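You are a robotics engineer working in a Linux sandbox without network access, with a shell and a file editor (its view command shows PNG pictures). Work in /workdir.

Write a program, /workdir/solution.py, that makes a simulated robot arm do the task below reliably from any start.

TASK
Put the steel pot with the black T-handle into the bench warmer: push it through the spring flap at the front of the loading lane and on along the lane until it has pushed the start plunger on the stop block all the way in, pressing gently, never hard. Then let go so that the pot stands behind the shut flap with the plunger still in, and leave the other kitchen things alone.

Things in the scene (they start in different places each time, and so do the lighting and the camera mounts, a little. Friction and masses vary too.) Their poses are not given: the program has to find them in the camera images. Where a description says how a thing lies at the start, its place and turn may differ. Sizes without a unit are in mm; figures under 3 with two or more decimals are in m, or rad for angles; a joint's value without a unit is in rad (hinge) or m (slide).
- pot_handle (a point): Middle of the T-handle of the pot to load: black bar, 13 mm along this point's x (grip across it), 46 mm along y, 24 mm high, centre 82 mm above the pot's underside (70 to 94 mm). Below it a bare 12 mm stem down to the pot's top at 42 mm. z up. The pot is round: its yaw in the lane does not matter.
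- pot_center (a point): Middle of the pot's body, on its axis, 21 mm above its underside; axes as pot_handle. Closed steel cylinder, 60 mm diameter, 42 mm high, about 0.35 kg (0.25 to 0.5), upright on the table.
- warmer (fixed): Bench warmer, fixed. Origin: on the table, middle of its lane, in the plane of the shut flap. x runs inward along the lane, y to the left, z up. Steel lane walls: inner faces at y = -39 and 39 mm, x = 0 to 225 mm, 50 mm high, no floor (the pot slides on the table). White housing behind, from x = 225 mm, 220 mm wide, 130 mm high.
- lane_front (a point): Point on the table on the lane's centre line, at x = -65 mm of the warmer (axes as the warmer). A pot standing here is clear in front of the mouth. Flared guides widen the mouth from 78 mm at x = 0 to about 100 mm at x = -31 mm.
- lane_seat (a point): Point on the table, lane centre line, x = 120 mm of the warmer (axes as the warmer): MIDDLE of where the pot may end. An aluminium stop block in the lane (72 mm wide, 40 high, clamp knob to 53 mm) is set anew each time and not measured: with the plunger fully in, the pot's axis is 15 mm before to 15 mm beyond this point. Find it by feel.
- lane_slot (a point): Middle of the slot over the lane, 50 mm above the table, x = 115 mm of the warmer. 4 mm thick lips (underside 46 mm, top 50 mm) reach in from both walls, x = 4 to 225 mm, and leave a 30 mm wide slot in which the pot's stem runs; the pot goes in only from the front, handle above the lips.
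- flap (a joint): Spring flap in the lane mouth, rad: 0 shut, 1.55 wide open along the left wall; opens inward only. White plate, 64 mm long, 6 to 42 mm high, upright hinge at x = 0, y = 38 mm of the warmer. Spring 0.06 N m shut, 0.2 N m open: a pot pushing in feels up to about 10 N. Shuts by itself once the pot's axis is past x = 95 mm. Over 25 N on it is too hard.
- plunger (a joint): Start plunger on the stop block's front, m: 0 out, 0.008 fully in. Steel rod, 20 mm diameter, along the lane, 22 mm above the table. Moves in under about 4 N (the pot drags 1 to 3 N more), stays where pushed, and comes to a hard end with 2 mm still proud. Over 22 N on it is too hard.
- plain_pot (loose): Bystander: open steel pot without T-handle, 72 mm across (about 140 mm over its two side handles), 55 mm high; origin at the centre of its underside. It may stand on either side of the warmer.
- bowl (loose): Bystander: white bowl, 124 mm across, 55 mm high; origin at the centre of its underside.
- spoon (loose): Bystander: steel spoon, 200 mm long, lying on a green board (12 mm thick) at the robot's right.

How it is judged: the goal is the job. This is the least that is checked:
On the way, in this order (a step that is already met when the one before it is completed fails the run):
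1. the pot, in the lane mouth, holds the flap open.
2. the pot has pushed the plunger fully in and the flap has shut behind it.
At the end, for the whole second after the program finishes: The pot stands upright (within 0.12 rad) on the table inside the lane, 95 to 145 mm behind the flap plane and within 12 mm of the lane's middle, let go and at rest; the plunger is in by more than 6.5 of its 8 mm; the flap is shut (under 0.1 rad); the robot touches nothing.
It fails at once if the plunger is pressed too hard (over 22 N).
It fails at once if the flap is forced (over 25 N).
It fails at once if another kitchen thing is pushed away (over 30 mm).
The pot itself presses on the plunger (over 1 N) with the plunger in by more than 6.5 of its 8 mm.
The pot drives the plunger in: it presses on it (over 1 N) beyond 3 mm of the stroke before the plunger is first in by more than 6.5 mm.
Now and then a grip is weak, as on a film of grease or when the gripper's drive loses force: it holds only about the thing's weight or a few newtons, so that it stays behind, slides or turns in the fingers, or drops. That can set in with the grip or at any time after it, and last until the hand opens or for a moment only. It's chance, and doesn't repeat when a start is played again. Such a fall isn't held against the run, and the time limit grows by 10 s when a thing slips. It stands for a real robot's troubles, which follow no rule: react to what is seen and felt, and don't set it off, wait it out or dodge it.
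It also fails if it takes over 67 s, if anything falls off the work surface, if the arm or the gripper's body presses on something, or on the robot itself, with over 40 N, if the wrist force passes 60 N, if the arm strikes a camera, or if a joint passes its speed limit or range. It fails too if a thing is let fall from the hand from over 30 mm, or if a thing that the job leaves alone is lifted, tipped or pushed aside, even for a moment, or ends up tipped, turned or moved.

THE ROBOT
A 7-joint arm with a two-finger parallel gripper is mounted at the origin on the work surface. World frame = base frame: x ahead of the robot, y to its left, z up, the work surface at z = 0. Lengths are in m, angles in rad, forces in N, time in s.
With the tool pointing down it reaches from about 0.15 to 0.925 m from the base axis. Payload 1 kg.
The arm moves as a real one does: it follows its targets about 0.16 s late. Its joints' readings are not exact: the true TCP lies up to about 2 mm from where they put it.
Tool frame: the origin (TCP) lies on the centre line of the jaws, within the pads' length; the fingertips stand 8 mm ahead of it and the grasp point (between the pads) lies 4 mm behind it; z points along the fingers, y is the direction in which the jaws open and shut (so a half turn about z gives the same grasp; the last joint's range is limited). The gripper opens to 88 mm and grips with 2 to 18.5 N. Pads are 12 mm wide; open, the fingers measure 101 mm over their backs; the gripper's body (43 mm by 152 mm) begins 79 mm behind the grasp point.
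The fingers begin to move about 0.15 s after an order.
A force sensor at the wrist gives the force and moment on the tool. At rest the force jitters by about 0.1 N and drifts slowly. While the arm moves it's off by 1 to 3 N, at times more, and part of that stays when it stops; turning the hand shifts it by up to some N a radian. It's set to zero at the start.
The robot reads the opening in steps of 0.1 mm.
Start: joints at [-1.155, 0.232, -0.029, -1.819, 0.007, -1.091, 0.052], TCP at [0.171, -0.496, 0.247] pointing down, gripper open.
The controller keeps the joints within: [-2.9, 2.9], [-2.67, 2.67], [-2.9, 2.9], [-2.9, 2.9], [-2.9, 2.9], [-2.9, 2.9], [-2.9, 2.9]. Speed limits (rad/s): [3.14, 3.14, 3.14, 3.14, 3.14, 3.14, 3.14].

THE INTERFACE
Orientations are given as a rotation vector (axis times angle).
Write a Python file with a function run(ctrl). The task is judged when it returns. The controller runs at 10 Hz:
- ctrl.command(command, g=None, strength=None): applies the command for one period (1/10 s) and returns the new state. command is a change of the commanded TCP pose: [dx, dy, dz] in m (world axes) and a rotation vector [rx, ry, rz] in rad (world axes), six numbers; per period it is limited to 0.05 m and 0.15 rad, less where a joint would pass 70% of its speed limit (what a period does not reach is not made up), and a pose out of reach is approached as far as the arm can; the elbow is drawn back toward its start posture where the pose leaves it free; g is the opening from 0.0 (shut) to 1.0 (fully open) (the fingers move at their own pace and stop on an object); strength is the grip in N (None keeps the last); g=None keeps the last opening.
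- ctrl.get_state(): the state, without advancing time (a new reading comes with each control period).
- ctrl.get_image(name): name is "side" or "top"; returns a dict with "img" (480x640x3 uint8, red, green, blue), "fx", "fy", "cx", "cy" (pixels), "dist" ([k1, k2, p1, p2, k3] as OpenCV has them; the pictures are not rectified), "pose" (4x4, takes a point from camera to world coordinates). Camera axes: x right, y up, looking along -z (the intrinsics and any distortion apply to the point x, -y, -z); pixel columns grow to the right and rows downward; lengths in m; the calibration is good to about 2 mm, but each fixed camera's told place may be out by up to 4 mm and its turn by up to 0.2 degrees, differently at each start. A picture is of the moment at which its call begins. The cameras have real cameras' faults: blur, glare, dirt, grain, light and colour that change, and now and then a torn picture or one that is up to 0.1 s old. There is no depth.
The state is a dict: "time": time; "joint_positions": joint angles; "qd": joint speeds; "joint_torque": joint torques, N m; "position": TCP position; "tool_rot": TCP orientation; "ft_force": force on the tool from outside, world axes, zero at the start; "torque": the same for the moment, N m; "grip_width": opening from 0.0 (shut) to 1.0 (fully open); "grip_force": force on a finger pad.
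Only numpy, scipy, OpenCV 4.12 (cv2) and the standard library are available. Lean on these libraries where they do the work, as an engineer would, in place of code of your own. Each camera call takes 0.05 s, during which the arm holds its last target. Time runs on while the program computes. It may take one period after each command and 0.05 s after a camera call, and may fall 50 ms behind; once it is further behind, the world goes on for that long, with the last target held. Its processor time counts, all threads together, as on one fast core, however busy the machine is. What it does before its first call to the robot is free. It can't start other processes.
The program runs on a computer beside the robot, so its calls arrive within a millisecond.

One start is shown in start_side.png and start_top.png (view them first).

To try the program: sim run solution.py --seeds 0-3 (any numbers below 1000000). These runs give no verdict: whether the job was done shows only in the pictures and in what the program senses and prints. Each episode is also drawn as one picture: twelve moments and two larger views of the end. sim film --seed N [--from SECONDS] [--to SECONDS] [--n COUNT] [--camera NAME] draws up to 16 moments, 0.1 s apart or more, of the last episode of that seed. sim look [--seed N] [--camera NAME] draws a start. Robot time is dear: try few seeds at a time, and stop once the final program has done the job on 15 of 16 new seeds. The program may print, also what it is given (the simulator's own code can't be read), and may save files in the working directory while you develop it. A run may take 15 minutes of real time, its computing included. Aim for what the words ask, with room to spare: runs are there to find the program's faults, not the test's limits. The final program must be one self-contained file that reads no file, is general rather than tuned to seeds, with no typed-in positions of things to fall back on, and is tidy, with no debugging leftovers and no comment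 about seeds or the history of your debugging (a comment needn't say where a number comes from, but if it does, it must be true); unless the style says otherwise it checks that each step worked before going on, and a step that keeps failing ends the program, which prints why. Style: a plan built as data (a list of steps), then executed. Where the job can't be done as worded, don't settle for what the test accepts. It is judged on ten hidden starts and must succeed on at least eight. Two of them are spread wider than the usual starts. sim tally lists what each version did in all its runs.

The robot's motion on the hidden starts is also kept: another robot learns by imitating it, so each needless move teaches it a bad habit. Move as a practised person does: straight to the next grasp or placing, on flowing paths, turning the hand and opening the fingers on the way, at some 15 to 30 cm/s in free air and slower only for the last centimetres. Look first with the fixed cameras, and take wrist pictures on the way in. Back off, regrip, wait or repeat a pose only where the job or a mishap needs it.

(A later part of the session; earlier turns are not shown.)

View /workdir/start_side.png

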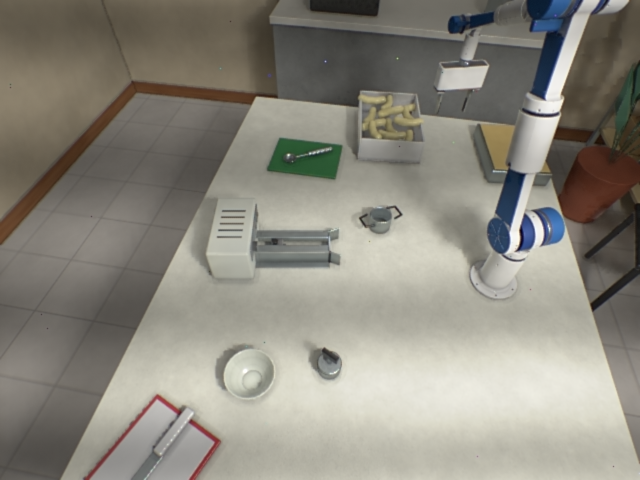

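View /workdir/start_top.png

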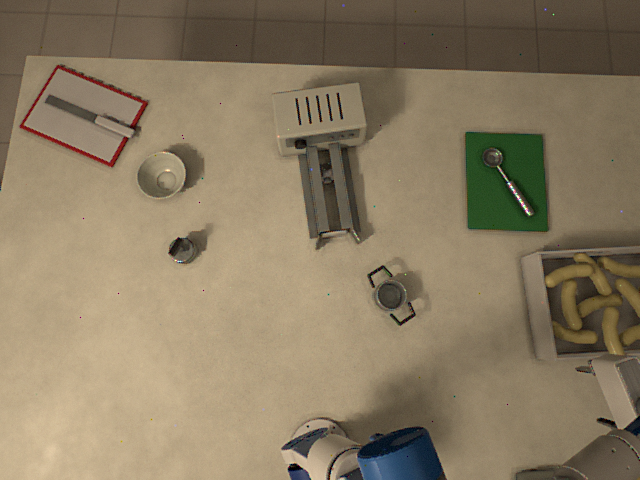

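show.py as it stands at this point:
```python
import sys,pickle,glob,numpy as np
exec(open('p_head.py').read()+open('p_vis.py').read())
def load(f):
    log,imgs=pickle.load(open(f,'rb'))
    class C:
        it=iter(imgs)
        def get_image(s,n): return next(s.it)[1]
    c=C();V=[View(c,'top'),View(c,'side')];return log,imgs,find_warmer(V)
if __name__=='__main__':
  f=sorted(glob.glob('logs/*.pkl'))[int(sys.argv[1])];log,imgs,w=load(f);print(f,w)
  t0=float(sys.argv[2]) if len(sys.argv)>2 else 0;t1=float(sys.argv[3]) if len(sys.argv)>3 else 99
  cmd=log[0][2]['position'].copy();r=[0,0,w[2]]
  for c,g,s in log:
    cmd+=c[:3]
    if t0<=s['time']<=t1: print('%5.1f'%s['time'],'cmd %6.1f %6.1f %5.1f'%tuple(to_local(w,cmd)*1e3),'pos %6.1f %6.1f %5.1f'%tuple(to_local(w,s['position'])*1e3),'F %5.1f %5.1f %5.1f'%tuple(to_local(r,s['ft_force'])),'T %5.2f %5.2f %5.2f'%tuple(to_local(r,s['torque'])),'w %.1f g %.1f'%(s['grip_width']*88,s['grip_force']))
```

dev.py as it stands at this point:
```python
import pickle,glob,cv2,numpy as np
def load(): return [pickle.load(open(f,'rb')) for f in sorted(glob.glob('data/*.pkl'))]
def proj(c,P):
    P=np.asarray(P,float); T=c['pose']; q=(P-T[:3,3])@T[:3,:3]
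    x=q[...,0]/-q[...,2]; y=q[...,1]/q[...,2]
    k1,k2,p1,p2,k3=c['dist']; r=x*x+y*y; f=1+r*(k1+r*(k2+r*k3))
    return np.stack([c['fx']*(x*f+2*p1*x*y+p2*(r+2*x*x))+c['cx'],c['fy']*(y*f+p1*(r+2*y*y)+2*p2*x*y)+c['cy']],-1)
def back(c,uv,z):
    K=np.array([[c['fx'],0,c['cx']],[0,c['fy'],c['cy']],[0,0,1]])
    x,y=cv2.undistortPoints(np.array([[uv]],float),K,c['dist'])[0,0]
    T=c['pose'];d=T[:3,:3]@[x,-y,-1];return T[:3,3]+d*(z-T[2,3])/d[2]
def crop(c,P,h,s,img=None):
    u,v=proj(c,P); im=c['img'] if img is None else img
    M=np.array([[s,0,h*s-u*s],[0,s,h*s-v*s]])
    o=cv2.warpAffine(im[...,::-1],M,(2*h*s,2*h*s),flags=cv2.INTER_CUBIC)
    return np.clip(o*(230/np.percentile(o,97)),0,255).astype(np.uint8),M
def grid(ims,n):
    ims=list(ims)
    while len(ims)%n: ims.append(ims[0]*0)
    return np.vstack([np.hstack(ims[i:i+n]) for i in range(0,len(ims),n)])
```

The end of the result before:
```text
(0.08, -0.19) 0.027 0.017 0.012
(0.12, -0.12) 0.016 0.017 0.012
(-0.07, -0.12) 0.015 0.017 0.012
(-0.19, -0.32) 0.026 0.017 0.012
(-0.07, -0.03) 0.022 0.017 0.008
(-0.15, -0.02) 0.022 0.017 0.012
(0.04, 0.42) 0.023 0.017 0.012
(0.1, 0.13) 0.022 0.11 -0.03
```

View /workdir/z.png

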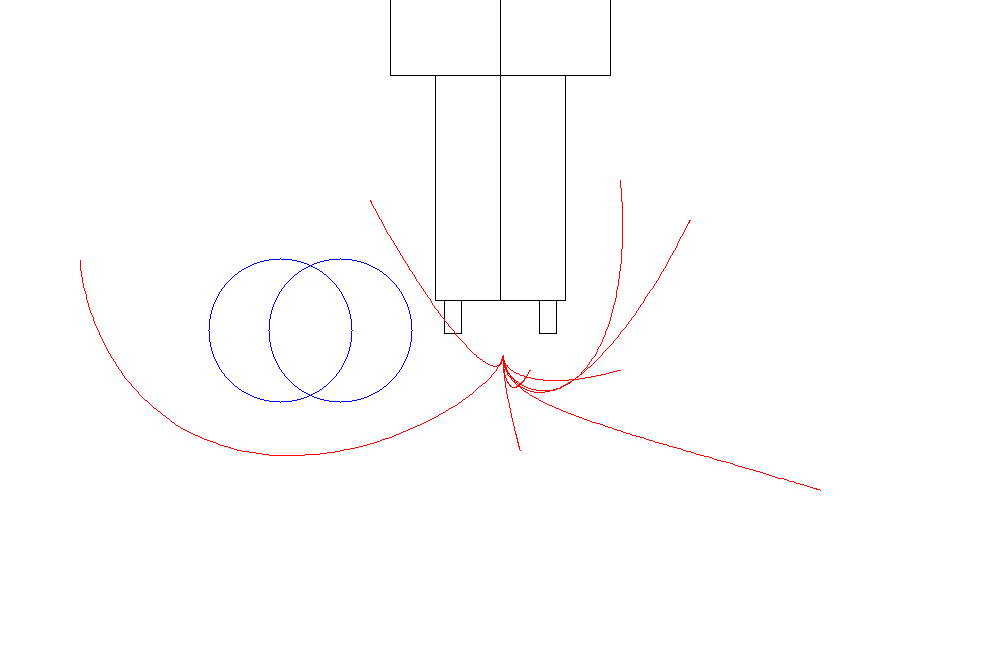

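```bash
cd /workdir; cat > summ.py <<'E'
from show import *
for f in sorted(glob.glob('logs/*.pkl'))[-int(sys.argv[1]):]:
    log,imgs,w=load(f);r=[0,0,w[2]]
    P=np.array([to_local(w,s['position']) for _,_,s in log])*1e3;F=np.array([to_local(r,s['ft_force']) for _,_,s in log]);T=np.array([to_local(r,s['torque']) for _,_,s in log])/.22
    W=np.array([s['grip_width']*88 for _,_,s in log]);G=np.array([s['grip_force'] for _,_,s in log]);q=np.array([s['joint_positions'][6] for _,_,s in log])
    h=abs(W-13)<2;air=h&(P[:,2]>83);fl=h&(P[:,0]>-40)&(P[:,0]<88)&(abs(P[:,1])<20);pl=h&(P[:,0]>92)&(abs(P[:,1])<20)
    if not pl.any(): print(f,'no plunger');continue
    t=pl&(T[:,1]>2.5);k=np.where(pl,T[:,1],0).argmax()
    print(f[-10:],'w',w.round(2),'pot',P[h][0,:2].round(),'air drag %.1f Fz %.1f..%.1f'%(np.hypot(*T[air,:2].T).max(),F[air,2].min(),F[air,2].max()),'| flap %.1f side %.1f..%.1f z %.1f..%.1f'%(T[fl,1].max(),T[fl,0].min(),T[fl,0].max(),F[fl,2].min(),F[fl,2].max()),
      '| touch %.0f end %.0f y %.0f plateau %.1f peak %.1f/%.1f'%(P[t][0,0],P[k,0],P[k,1],np.median(T[t,1]),T[k,1],-F[pl,0].min()),'gmin %.0f wmax %.1f q7 %.1f'%(G[air|fl|pl].min(),W[air|fl|pl].max(),abs(q).max()))
E
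sim run exp.py --seeds 1-4; python3 summ.py 4
```

```text
seed 1: ran (13.84 s, 0.29 s of it while the program computed)
  peaks (forces smoothed over 0.04 s; joint_speed as a share of its limit): {'wrist_N': 18.29, 'joint_speed': 0.44}
  printed:
    confirm 0.46689734 0.11595189408573149 0.004439738728054503 [ 0.11647996 -0.00378955]
    The pot stands in the warmer with the plunger pressed in.
seed 2: ran (12.66 s, 0.31 s of it while the program computed)
  peaks (forces smoothed over 0.04 s; joint_speed as a share of its limit): {'wrist_N': 16.66, 'joint_speed': 0.3}
  printed:
    confirm 0.5945554 0.1214360376054791 0.007243277392959129 [ 0.11711023 -0.00358665]
    The pot stands in the warmer with the plunger pressed in.
seed 3: ran (11.07 s, 0.33 s of it while the program computed)
  peaks (forces smoothed over 0.04 s; joint_speed as a share of its limit): {'wrist_N': 13.15, 'joint_speed': 0.24}
  printed:
    confirm 0.61011213 0.108267532254933 0.0011462227077938473 [ 0.10610964 -0.00277086]
    The pot stands in the warmer with the plunger pressed in.
seed 4: ran (14.09 s, 0.34 s of it while the program computed)
  peaks (forces smoothed over 0.04 s; joint_speed as a share of its limit): {'wrist_N': 14.41, 'joint_speed': 0.34}
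  printed:
    confirm 0.53580105 0.12493901761717258 -0.002044464444359816 [ 0.12526282 -0.00401808]
    The pot stands in the warmer with the plunger pressed in.
seed 1 drawn, picture: /workdir/pics/film_21_1.png
seed 2 drawn, picture: /workdir/pics/film_21_2.png
seed 3 drawn, picture: /workdir/pics/film_21_3.png
seed 4 drawn, picture: /workdir/pics/film_21_4.png
4 run
794890.pkl w [ 0.55 -0.06  0.04] pot [ -73. -122.] air drag 0.6 Fz -6.0..-4.5 | flap 4.7 side -3.6..0.1 z -5.5..0.8 | touch 98 end 106 y -3 plateau 5.4 peak 10.0/11.1 gmin 18 wmax 12.9 q7 1.5
795754.pkl w [ 0.55 -0.04 -0.16] pot [  81. -195.] air drag 0.4 Fz -5.8..-1.9 | flap 9.2 side -4.4..0.6 z -3.6..9.3 | touch 108 end 117 y -4 plateau 5.6 peak 11.5/12.8 gmin 18 wmax 13.0 q7 1.7
796532.pkl w [0.52 0.04 0.18] pot [ 66. 178.] air drag 0.3 Fz -4.5..-1.9 | flap 6.6 side -3.9..0.6 z -3.1..7.8 | touch 108 end 116 y -4 plateau 5.7 peak 11.6/13.5 gmin 18 wmax 12.9 q7 1.6
796748.pkl w [ 0.5  -0.07 -0.16] pot [-18. 324.] air drag 0.9 Fz -6.4..-3.4 | flap 6.2 side -3.3..0.5 z -5.1..4.7 | touch 117 end 125 y -4 plateau 5.4 peak 10.4/11.9 gmin 18 wmax 12.9 q7 2.5
```

```bash
cd /workdir; python3 show.py -3 3 20; python3 show.py -1 4.4 9.5; cat > endv.py <<'E'
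from show import *
from dev import crop,grid
o=[]
for f in sorted(glob.glob('logs/*.pkl'))[-int(sys.argv[1]):]:
    log,imgs,w=load(f);c=imgs[-1][1]
    im,M=crop(c,to_world(w,[.08,0,.06]),48,5,np.median([i[1]['img'] for i in imgs[-3:]],0).astype(np.uint8));cv2.putText(im,f[-10:],(5,20),0,.6,(0,0,255));o.append(im)
cv2.imwrite('z.png',grid(o,4))
E
python3 endv.py 4
```

View /workdir/z.png

```text
logs/1799223795754.pkl [ 0.55191723 -0.04061828 -0.16040396]
  3.0 cmd   81.5 -193.5  92.4 pos   81.0 -194.9 113.3 F  -0.2  -0.4   0.1 T -0.00 -0.01  0.00 w 48.0 g 0.0
  3.1 cmd   81.6 -193.5  83.9 pos   81.5 -194.4  99.7 F   0.3   0.5  -0.1 T  0.00  0.00  0.01 w 48.0 g 0.0
  3.2 cmd   81.6 -193.5  79.2 pos   81.5 -194.4  89.6 F  -0.0  -0.8  -0.3 T  0.00  0.01 -0.01 w 48.0 g 0.0
  3.3 cmd   81.6 -193.5  77.0 pos   81.6 -194.3  83.2 F   0.6  -0.8   0.2 T -0.00  0.03  0.01 w 48.0 g 0.0
  3.4 cmd   81.6 -193.5  77.0 pos   81.7 -194.2  79.7 F   0.2   0.4   0.2 T  0.00  0.00 -0.00 w 48.0 g 0.0
  3.5 cmd   81.6 -193.5  77.0 pos   81.7 -194.1  78.4 F   0.5   0.1   0.4 T -0.00  0.00  0.00 w 43.9 g 0.0
  3.6 cmd   81.6 -193.5  77.0 pos   81.3 -194.0  77.9 F   0.1  -0.3   0.4 T  0.00  0.00  0.02 w 27.8 g 0.0
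  3.7 cmd   81.6 -193.5  77.0 pos   80.9 -194.6  77.7 F   0.2  -0.4   1.7 T -0.10  0.01  0.00 w 12.9 g 18.3
  3.8 cmd   81.6 -193.5  77.0 pos   80.9 -194.5  77.7 F  -0.7  -0.6   1.1 T -0.12  0.14  0.01 w 12.9 g 18.3
  3.9 cmd   81.6 -193.4  79.8 pos   81.0 -194.3  77.7 F  -0.0  -0.6  -0.8 T -0.11  0.04  0.01 w 12.9 g 18.3
  4.0 cmd   79.4 -192.4  84.9 pos   80.4 -192.9  77.8 F   1.0   0.6  -4.0 T  0.00 -0.02  0.00 w 12.9 g 18.3
  4.1 cmd   71.9 -188.7  88.8 pos   79.0 -191.9  80.6 F  -0.1  -0.1  -3.7 T  0.00 -0.01  0.01 w 12.9 g 18.3
  4.2 cmd   59.0 -182.0  91.3 pos   74.9 -189.9  86.3 F   0.1   0.3  -3.0 T -0.06 -0.06  0.00 w 12.9 g 18.3
  4.3 cmd   41.7 -172.4  92.9 pos   64.6 -184.6  89.8 F   1.0  -0.3  -3.5 T -0.04 -0.07  0.00 w 12.9 g 18.3
  4.4 cmd   23.6 -161.7  93.7 pos   49.7 -176.4  91.9 F  -1.4  -0.8  -3.9 T -0.03 -0.02  0.01 w 12.9 g 18.3
  4.5 cmd    5.8 -150.4  94.0 pos   32.5 -166.3  93.3 F  -2.0   0.3  -1.9 T -0.03 -0.01 -0.00 w 12.9 g 18.3
  4.6 cmd  -11.5 -138.5  94.1 pos   15.0 -155.3  94.0 F   0.8  -1.8  -2.2 T -0.00 -0.01 -0.00 w 12.9 g 18.3
  4.7 cmd  -28.4 -126.0  93.8 pos   -2.5 -143.7  94.4 F   0.4  -1.7  -2.0 T -0.02  0.01 -0.00 w 12.9 g 18.3
  4.8 cmd  -44.6 -112.6  93.3 pos  -19.5 -131.4  94.3 F   1.1   1.5  -4.5 T -0.02  0.00  0.01 w 12.9 g 18.3
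  4.9 cmd  -59.9  -98.2  92.5 pos  -35.9 -118.4  94.0 F  -0.0  -1.3  -4.6 T -0.02 -0.00  0.01 w 12.9 g 18.3
  5.0 cmd  -73.8  -82.4  91.3 pos  -51.6 -104.4  93.4 F   0.1  -1.6  -5.5 T -0.03  0.02 -0.00 w 12.9 g 18.3
  5.1 cmd  -84.8  -65.9  89.9 pos  -66.0  -89.3  92.5 F   0.6  -2.0  -5.5 T -0.03  0.02  0.02 w 12.9 g 18.3
  5.2 cmd  -90.9  -50.5  88.1 pos  -78.0  -73.4  91.2 F  -0.1  -1.2  -5.4 T -0.00  0.05  0.00 w 12.9 g 18.3
  5.3 cmd  -92.2  -37.0  86.3 pos  -86.2  -57.9  89.7 F  -0.9   0.7  -5.8 T -0.01  0.06  0.00 w 12.9 g 18.3
  5.4 cmd  -89.0  -25.3  84.3 pos  -89.8  -43.7  88.1 F  -1.9   1.2  -4.3 T  0.01  0.06 -0.00 w 12.9 g 18.3
  5.5 cmd  -81.4  -15.1  82.1 pos  -89.3  -31.3  86.8 F  -2.0  -0.2  -3.7 T  0.04 -0.00  0.02 w 12.9 g 18.3
  5.6 cmd  -70.8   -7.8  80.0 pos  -85.0  -21.9  84.6 F  -1.1   0.2  -3.2 T -0.03  0.05 -0.00 w 12.9 g 18.3
  5.7 cmd  -61.6   -4.1  78.3 pos  -75.7  -13.6  82.6 F   1.2  -0.2  -3.3 T  0.02  0.02  0.00 w 12.9 g 18.3
  5.8 cmd  -54.9   -3.0  77.0 pos  -65.8   -7.6  80.5 F   0.4   0.3  -4.5 T  0.05 -0.05 -0.01 w 12.9 g 18.3
  5.9 cmd  -48.9   -3.0  77.0 pos  -58.3   -4.3  78.7 F   0.4  -0.9  -3.3 T  0.03 -0.02  0.02 w 12.9 g 18.3
  6.0 cmd  -42.9   -3.0  77.0 pos  -52.0   -3.2  77.9 F  -0.4  -0.4  -3.5 T  0.00 -0.01  0.01 w 12.9 g 18.3
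  6.1 cmd  -36.9   -3.0  77.0 pos  -45.9   -3.3  77.9 F  -0.3  -0.2  -3.1 T -0.00  0.05  0.00 w 12.9 g 18.3
  6.2 cmd  -30.9   -3.0  77.0 pos  -39.7   -3.4  77.9 F  -0.4  -0.1  -3.2 T  0.00  0.05  0.01 w 12.9 g 18.3
  6.3 cmd  -24.9   -3.0  77.0 pos  -35.0   -3.6  77.8 F  -3.8   0.5   0.8 T  0.09  0.76  0.05 w 12.9 g 18.3
  6.4 cmd  -18.9   -3.0  77.0 pos  -29.7   -3.8  77.9 F  -7.6  -0.7   5.9 T  0.02  1.43  0.08 w 13.0 g 18.4
  6.5 cmd  -12.9   -3.0  77.0 pos  -24.1   -4.5  77.9 F  -7.2  -1.5   5.8 T -0.15  1.43  0.07 w 13.0 g 18.4
  6.6 cmd   -6.9   -3.0  77.0 pos  -19.0   -5.8  78.0 F -10.4  -2.8   9.3 T -0.32  2.02  0.16 w 13.0 g 18.7
  6.7 cmd   -0.9   -3.0  77.0 pos  -13.3   -7.3  78.1 F  -7.6  -3.4   6.5 T -0.62  1.73  0.11 w 13.0 g 18.6
  6.8 cmd    5.1   -3.0  77.0 pos   -6.4   -8.3  78.1 F  -5.1  -3.9   5.6 T -0.74  1.33  0.09 w 13.0 g 18.5
  6.9 cmd   11.1   -3.0  77.0 pos   -0.6   -9.4  78.1 F  -8.3  -5.3   7.6 T -0.94  1.59  0.14 w 13.0 g 18.7
  7.0 cmd   17.1   -3.0  77.0 pos    6.0  -10.1  78.2 F  -5.3  -5.5   4.4 T -0.98  1.25  0.10 w 13.0 g 18.5
  7.1 cmd   23.1   -3.0  77.0 pos   12.8  -10.0  78.2 F  -4.0  -4.9   3.4 T -0.91  0.95  0.08 w 13.0 g 18.5
  7.2 cmd   29.1   -3.0  77.0 pos   19.4   -9.5  78.2 F  -3.4  -4.4   2.0 T -0.85  0.78  0.07 w 12.9 g 18.4
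  7.3 cmd   35.1   -3.0  77.0 pos   25.8   -9.0  78.1 F  -3.0  -4.3   1.4 T -0.77  0.65  0.05 w 12.9 g 18.4
  7.4 cmd   41.1   -3.0  77.0 pos   32.0   -8.4  78.1 F  -3.0  -4.8   0.9 T -0.78  0.63  0.06 w 12.9 g 18.4
  7.5 cmd   47.1   -3.0  77.0 pos   38.3   -7.6  78.1 F  -1.9  -4.3   0.1 T -0.80  0.55  0.08 w 13.0 g 18.4
  7.6 cmd   53.1   -3.0  77.0 pos   44.5   -6.6  78.1 F  -1.7  -4.4   1.9 T -0.78  0.51  0.07 w 12.9 g 18.4
  7.7 cmd   59.1   -3.0  77.1 pos   50.8   -5.1  78.0 F  -2.2  -4.2  -0.1 T -0.72  0.44  0.05 w 12.9 g 18.4
  7.8 cmd   65.1   -3.0  77.1 pos   56.8   -3.9  78.0 F  -2.5  -4.0   0.4 T -0.64  0.40  0.05 w 12.9 g 18.4
  7.9 cmd   71.1   -3.0  77.1 pos   63.3   -3.2  78.0 F  -1.3  -4.0  -0.8 T -0.64  0.14  0.05 w 12.9 g 18.3
  8.0 cmd   77.1   -3.0  77.1 pos   69.0   -3.1  77.9 F  -0.9  -3.2   0.4 T -0.60  0.20  0.05 w 12.9 g 18.4
  8.1 cmd   83.1   -3.0  77.1 pos   75.9   -3.2  78.1 F   1.9  -3.2  -1.1 T -0.70 -0.23  0.05 w 12.9 g 18.3
  8.2 cmd   89.1   -3.0  77.1 pos   81.5   -2.3  78.1 F  -0.7   0.1  -3.6 T  0.14  0.01 -0.01 w 12.9 g 18.3
  8.3 cmd   92.1   -3.0  77.1 pos   86.0   -0.1  77.7 F  -0.6   0.5  -1.2 T  0.01  0.16  0.01 w 12.9 g 18.3
  8.4 cmd   95.1   -3.0  77.1 pos   90.1   -0.4  77.7 F  -0.2  -0.0  -0.2 T  0.04  0.22  0.00 w 12.9 g 18.3
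  8.5 cmd   98.1   -3.0  77.1 pos   93.4   -1.5  77.7 F  -0.7  -0.4  -0.9 T  0.04  0.21  0.00 w 12.9 g 18.3
  8.6 cmd  101.1   -3.0  77.1 pos   96.5   -2.3  77.7 F  -0.5  -0.4  -1.5 T  0.07  0.23  0.01 w 12.9 g 18.3
  8.7 cmd  104.1   -3.0  77.1 pos   99.6   -2.9  77.7 F  -0.4  -0.3  -1.5 T  0.05  0.21  0.00 w 12.9 g 18.3
  8.8 cmd  107.1   -3.0  77.1 pos  102.6   -3.2  77.7 F  -0.3  -0.9  -0.7 T  0.05  0.21  0.01 w 12.9 g 18.3
  8.9 cmd  110.1   -3.0  77.1 pos  105.7   -3.4  77.7 F  -0.9  -0.1  -0.8 T  0.04  0.20  0.02 w 12.9 g 18.3
  9.0 cmd  113.1   -3.0  77.1 pos  107.9   -3.5  77.7 F  -4.8   0.2   3.3 T  0.08  0.86  0.01 w 12.9 g 18.3
  9.1 cmd  114.3   -3.0  77.1 pos  109.5   -3.5  77.9 F  -6.3  -0.0   4.1 T  0.08  1.26  0.05 w 12.9 g 18.4
  9.2 cmd  115.5   -3.0  77.1 pos  111.4   -3.5  77.9 F  -5.6  -0.2   3.3 T  0.09  1.23  0.03 w 12.9 g 18.4
  9.3 cmd  116.7   -3.0  77.1 pos  112.8   -3.5  77.9 F  -5.6  -0.1   3.8 T  0.09  1.21  0.05 w 12.9 g 18.4
  9.4 cmd  117.9   -3.0  77.1 pos  114.1   -3.5  77.9 F  -6.0   0.2   3.9 T  0.07  1.20  0.03 w 12.9 g 18.4
  9.5 cmd  119.1   -3.0  77.1 pos  115.3   -3.5  77.9 F  -5.9  -0.6   3.7 T  0.07  1.20  0.06 w 12.9 g 18.4
  9.6 cmd  120.3   -3.0  77.1 pos  116.3   -3.5  77.9 F  -7.1  -0.1   5.0 T  0.09  1.39  0.03 w 12.9 g 18.4
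  9.7 cmd  121.5   -3.0  77.1 pos  116.6   -3.5  77.9 F  -8.9  -0.2   6.9 T  0.10  1.82  0.05 w 13.0 g 18.4
  9.8 cmd  122.7   -3.0  77.1 pos  116.8   -3.6  78.0 F -11.1   0.1   8.5 T  0.12  2.20  0.05 w 13.0 g 18.5
  9.9 cmd  122.7   -3.0  77.1 pos  117.1   -3.6  78.1 F -12.8  -0.2  10.4 T  0.13  2.53  0.05 w 13.0 g 18.5
 10.0 cmd  113.7   -3.0  77.1 pos  117.1   -3.6  78.1 F -12.5   0.2  11.4 T  0.12  2.46  0.06 w 13.0 g 18.5
 10.1 cmd  113.7   -3.0  77.1 pos  116.2   -3.6  77.8 F  -5.2   0.3   3.7 T  0.19  1.07  0.04 w 12.9 g 18.4
 10.2 cmd  113.7   -3.0  77.1 pos  116.6   -3.7  77.8 F   0.1  -0.5  -0.2 T -0.01 -0.02  0.01 w 17.0 g 0.0
 10.3 cmd  113.7   -3.0  77.1 pos  116.1   -3.8  77.8 F   0.2  -0.4  -0.2 T  0.01 -0.00  0.01 w 31.7 g 0.0
 10.4 cmd  113.7   -3.0  80.1 pos  115.2   -3.4  77.9 F  -0.1  -0.3  -0.0 T  0.00  0.00  0.01 w 35.5 g 0.0
 10.5 cmd  113.7   -3.0  89.0 pos  114.3   -3.2  79.9 F   0.1  -0.1  -0.1 T  0.01 -0.01  0.02 w 35.9 g 0.0
 10.6 cmd  113.7   -3.0 103.8 pos  112.6   -3.5  85.9 F   0.2  -0.6  -0.9 T -0.00  0.02  0.00 w 36.0 g 0.0
 10.7 cmd  113.7   -3.0 119.4 pos  112.9   -3.5  98.1 F   0.7   1.2  -0.2 T  0.00  0.00  0.00 w 36.0 g 0.0
 10.8 cmd  113.7   -3.0 131.5 pos  113.8   -3.5 113.2 F  -0.1  -0.2   0.1 T -0.01 -0.01  0.00 w 36.0 g 0.0
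 10.9 cmd  113.7   -3.0 140.2 pos  114.3   -3.4 126.7 F   0.1  -0.8   0.8 T -0.00 -0.01 -0.00 w 36.0 g 0.0
 11.0 cmd  113.7   -3.0 145.4 pos  114.2   -3.4 136.6 F   0.2  -0.6   0.6 T -0.00  0.00  0.01 w 36.0 g 0.0
 11.1 cmd  113.7   -3.0 147.1 pos  114.1   -3.4 143.1 F  -1.0  -0.1   0.6 T -0.00  0.01  0.01 w 36.0 g 0.0
 11.2 cmd  113.7   -3.0 147.1 pos  114.0   -3.4 146.2 F   0.2  -0.5   0.5 T  0.00  0.01  0.00 w 36.0 g 0.0
logs/1799223796748.pkl [ 0.49945201 -0.06538966 -0.1626185 ]
  4.4 cmd  -17.5  325.1  77.0 pos  -17.2  324.6  83.6 F   0.3   0.1  -0.4 T  0.02  0.00 -0.01 w 48.0 g 0.0
  4.5 cmd  -17.5  325.1  77.0 pos  -17.3  324.5  79.9 F  -0.1   0.8  -0.7 T  0.01 -0.01 -0.01 w 48.0 g 0.0
  4.6 cmd  -17.5  325.1  77.0 pos  -17.9  324.1  78.2 F   0.1   0.3  -0.2 T  0.02  0.01 -0.02 w 43.9 g 0.0
  4.7 cmd  -17.5  325.1  77.0 pos  -18.3  323.9  77.6 F   0.1   0.6   0.0 T  0.00  0.02  0.00 w 27.8 g 0.0
  4.8 cmd  -17.5  325.1  77.0 pos  -17.8  324.1  77.7 F   0.4   0.4   1.0 T  0.05 -0.07  0.00 w 12.9 g 18.5
  4.9 cmd  -17.5  325.1  77.0 pos  -17.7  324.2  77.6 F   0.4   0.5  -0.1 T  0.03  0.03 -0.01 w 12.9 g 18.5
  5.0 cmd  -17.6  325.0  79.9 pos  -17.8  324.2  77.7 F   0.2   0.6  -2.5 T  0.00 -0.00 -0.01 w 12.9 g 18.5
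  5.1 cmd  -18.8  322.9  85.4 pos  -18.9  323.6  77.8 F   0.0   1.3  -5.3 T  0.03  0.01 -0.01 w 12.9 g 18.5
  5.2 cmd  -23.0  315.4  89.3 pos  -19.9  322.2  81.2 F   0.7   0.9  -5.8 T  0.03  0.02 -0.00 w 12.9 g 18.5
  5.3 cmd  -29.9  302.0  91.8 pos  -21.2  318.0  87.2 F  -0.0   0.7  -4.6 T  0.13 -0.14  0.00 w 12.9 g 18.5
  5.4 cmd  -38.8  283.4  93.2 pos  -27.6  307.5  90.9 F  -1.0   1.0  -4.9 T  0.12 -0.03 -0.01 w 12.9 g 18.5
  5.5 cmd  -47.4  263.6  93.9 pos  -35.7  291.3  92.9 F  -0.0   0.5  -6.3 T  0.04 -0.00  0.02 w 12.9 g 18.5
  5.6 cmd  -55.4  243.5  94.1 pos  -44.0  272.5  94.2 F   0.3   2.1  -4.2 T  0.02  0.00  0.00 w 12.9 g 18.5
  5.7 cmd  -62.7  223.1  94.0 pos  -52.0  252.6  94.8 F   1.7  -0.1  -3.4 T  0.02  0.01  0.01 w 12.9 g 18.5
  5.8 cmd  -69.3  202.5  93.6 pos  -59.5  232.4  94.9 F  -1.1   0.2  -4.4 T  0.03  0.01 -0.00 w 12.9 g 18.5
  5.9 cmd  -75.1  181.7  93.1 pos  -66.3  212.0  94.7 F   0.1   0.0  -5.4 T  0.03  0.03 -0.00 w 12.9 g 18.5
  6.0 cmd  -80.0  160.7  92.4 pos  -72.5  191.2  94.4 F   0.7   0.3  -5.4 T  0.03  0.01 -0.00 w 12.9 g 18.5
  6.1 cmd  -84.0  139.4  91.5 pos  -77.8  170.3  93.8 F   0.2   0.8  -6.4 T  0.02  0.02  0.00 w 12.9 g 18.5
  6.2 cmd  -86.8  118.0  90.4 pos  -82.1  149.2  93.0 F  -0.9   0.2  -4.6 T  0.03  0.03 -0.01 w 12.9 g 18.5
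  6.3 cmd  -88.3   96.5  89.2 pos  -85.4  127.9  92.0 F  -1.3   0.4  -5.4 T  0.02  0.02  0.02 w 12.9 g 18.5
  6.4 cmd  -88.2   74.9  87.7 pos  -87.4  106.6  90.9 F  -0.2   0.3  -5.9 T  0.03  0.04 -0.00 w 12.9 g 18.5
  6.5 cmd  -86.0   53.5  85.9 pos  -88.0   85.1  89.5 F   1.2   1.4  -5.0 T  0.03  0.04 -0.00 w 12.9 g 18.5
  6.6 cmd  -81.6   33.7  84.0 pos  -86.7   63.9  88.2 F  -0.1   0.2  -4.4 T -0.01  0.06 -0.00 w 12.9 g 18.5
  6.7 cmd  -75.4   18.0  82.0 pos  -83.5   43.8  86.9 F  -0.8   1.2  -4.7 T -0.01 -0.02 -0.01 w 12.9 g 18.5
  6.8 cmd  -68.3    6.6  80.1 pos  -79.8   26.3  84.6 F   0.1   0.7  -5.2 T -0.03  0.03 -0.02 w 12.9 g 18.5
  6.9 cmd  -61.1   -0.4  78.4 pos  -73.3   13.0  82.7 F   0.5   1.2  -3.5 T -0.06  0.01 -0.01 w 12.9 g 18.5
  7.0 cmd  -54.9   -2.9  77.0 pos  -65.9    4.0  80.9 F   0.1  -0.0  -4.5 T -0.05  0.01 -0.00 w 12.9 g 18.5
  7.1 cmd  -48.9   -2.9  77.0 pos  -58.4   -0.7  79.2 F   0.7  -0.0  -5.3 T -0.03 -0.05 -0.01 w 12.9 g 18.5
  7.2 cmd  -42.9   -2.9  77.0 pos  -52.0   -2.3  78.2 F  -0.2   0.2  -4.8 T  0.01  0.01 -0.01 w 12.9 g 18.5
  7.3 cmd  -36.9   -2.9  77.0 pos  -45.8   -2.7  77.9 F   0.4   0.8  -4.3 T  0.01  0.01  0.00 w 12.9 g 18.5
  7.4 cmd  -30.9   -2.9  77.0 pos  -39.6   -2.9  77.8 F  -0.6   0.4  -5.1 T  0.02  0.02  0.01 w 12.9 g 18.5
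  7.5 cmd  -24.9   -2.9  77.0 pos  -33.6   -3.0  77.8 F   0.2   0.4  -4.4 T  0.02  0.00 -0.00 w 12.9 g 18.5
  7.6 cmd  -18.9   -2.9  77.0 pos  -28.8   -3.3  77.7 F  -3.9   1.7   1.3 T  0.11  0.67  0.02 w 12.9 g 18.5
  7.7 cmd  -12.9   -2.9  77.0 pos  -22.8   -3.4  77.7 F  -2.9   0.2  -0.2 T  0.06  0.65  0.01 w 12.9 g 18.5
  7.8 cmd   -6.9   -2.9  77.0 pos  -17.1   -3.8  77.8 F  -4.6   0.0   1.9 T -0.03  0.98  0.03 w 12.9 g 18.5
  7.9 cmd   -0.9   -2.9  77.0 pos  -10.7   -4.3  77.8 F  -5.2   0.5   1.7 T -0.17  0.98  0.02 w 12.9 g 18.5
  8.0 cmd    5.1   -2.9  77.0 pos   -5.2   -5.0  77.8 F  -6.8  -1.6   4.7 T -0.35  1.37  0.08 w 12.9 g 18.5
  8.1 cmd   11.1   -2.9  77.0 pos    0.9   -5.7  77.8 F  -5.6  -3.1   3.4 T -0.48  1.17  0.03 w 12.9 g 18.5
  8.2 cmd   17.1   -2.9  77.0 pos    7.4   -6.1  77.8 F  -4.4  -2.6   2.0 T -0.52  0.99  0.02 w 12.9 g 18.5
  8.3 cmd   23.1   -2.9  77.0 pos   13.2   -6.7  77.8 F  -6.2  -3.1   3.1 T -0.68  1.16  0.09 w 12.9 g 18.5
  8.4 cmd   29.1   -2.9  77.0 pos   19.4   -7.2  77.8 F  -5.2  -3.2   1.5 T -0.72  0.94  0.05 w 12.9 g 18.5
  8.5 cmd   35.1   -2.9  77.0 pos   25.9   -7.3  77.8 F  -4.8  -3.3   0.1 T -0.67  0.78  0.05 w 12.9 g 18.5
  8.6 cmd   41.1   -2.9  77.0 pos   32.2   -7.4  77.8 F  -2.6  -3.6  -0.9 T -0.64  0.66  0.03 w 12.9 g 18.5
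  8.7 cmd   47.1   -2.9  77.0 pos   38.5   -7.2  77.8 F  -2.6  -3.0  -1.4 T -0.64  0.60  0.04 w 12.9 g 18.5
  8.8 cmd   53.1   -2.9  77.0 pos   44.7   -5.9  77.8 F  -2.5  -2.4  -1.6 T -0.63  0.49  0.03 w 12.9 g 18.5
  8.9 cmd   59.1   -2.9  77.0 pos   50.8   -4.6  77.8 F  -1.4  -2.1  -2.2 T -0.58  0.45  0.04 w 12.9 g 18.5
  9.0 cmd   65.1   -2.9  77.0 pos   56.7   -4.1  77.8 F  -2.6  -3.0  -0.9 T -0.62  0.45  0.05 w 12.9 g 18.5
  9.1 cmd   71.1   -2.9  77.0 pos   62.7   -3.7  77.8 F  -1.2  -3.3  -0.6 T -0.56  0.42  0.04 w 12.9 g 18.5
  9.2 cmd   77.1   -2.9  77.0 pos   69.4   -3.4  77.9 F   0.9  -3.0  -3.6 T -0.64  0.03  0.02 w 12.9 g 18.5
  9.3 cmd   83.1   -2.9  77.0 pos   75.1   -3.4  77.8 F  -0.5  -2.7  -1.9 T -0.59  0.17  0.03 w 12.9 g 18.5
  9.4 cmd   89.1   -2.9  77.0 pos   82.1   -3.5  78.1 F   1.9  -2.4  -4.3 T -0.71 -0.33  0.02 w 12.9 g 18.5
```

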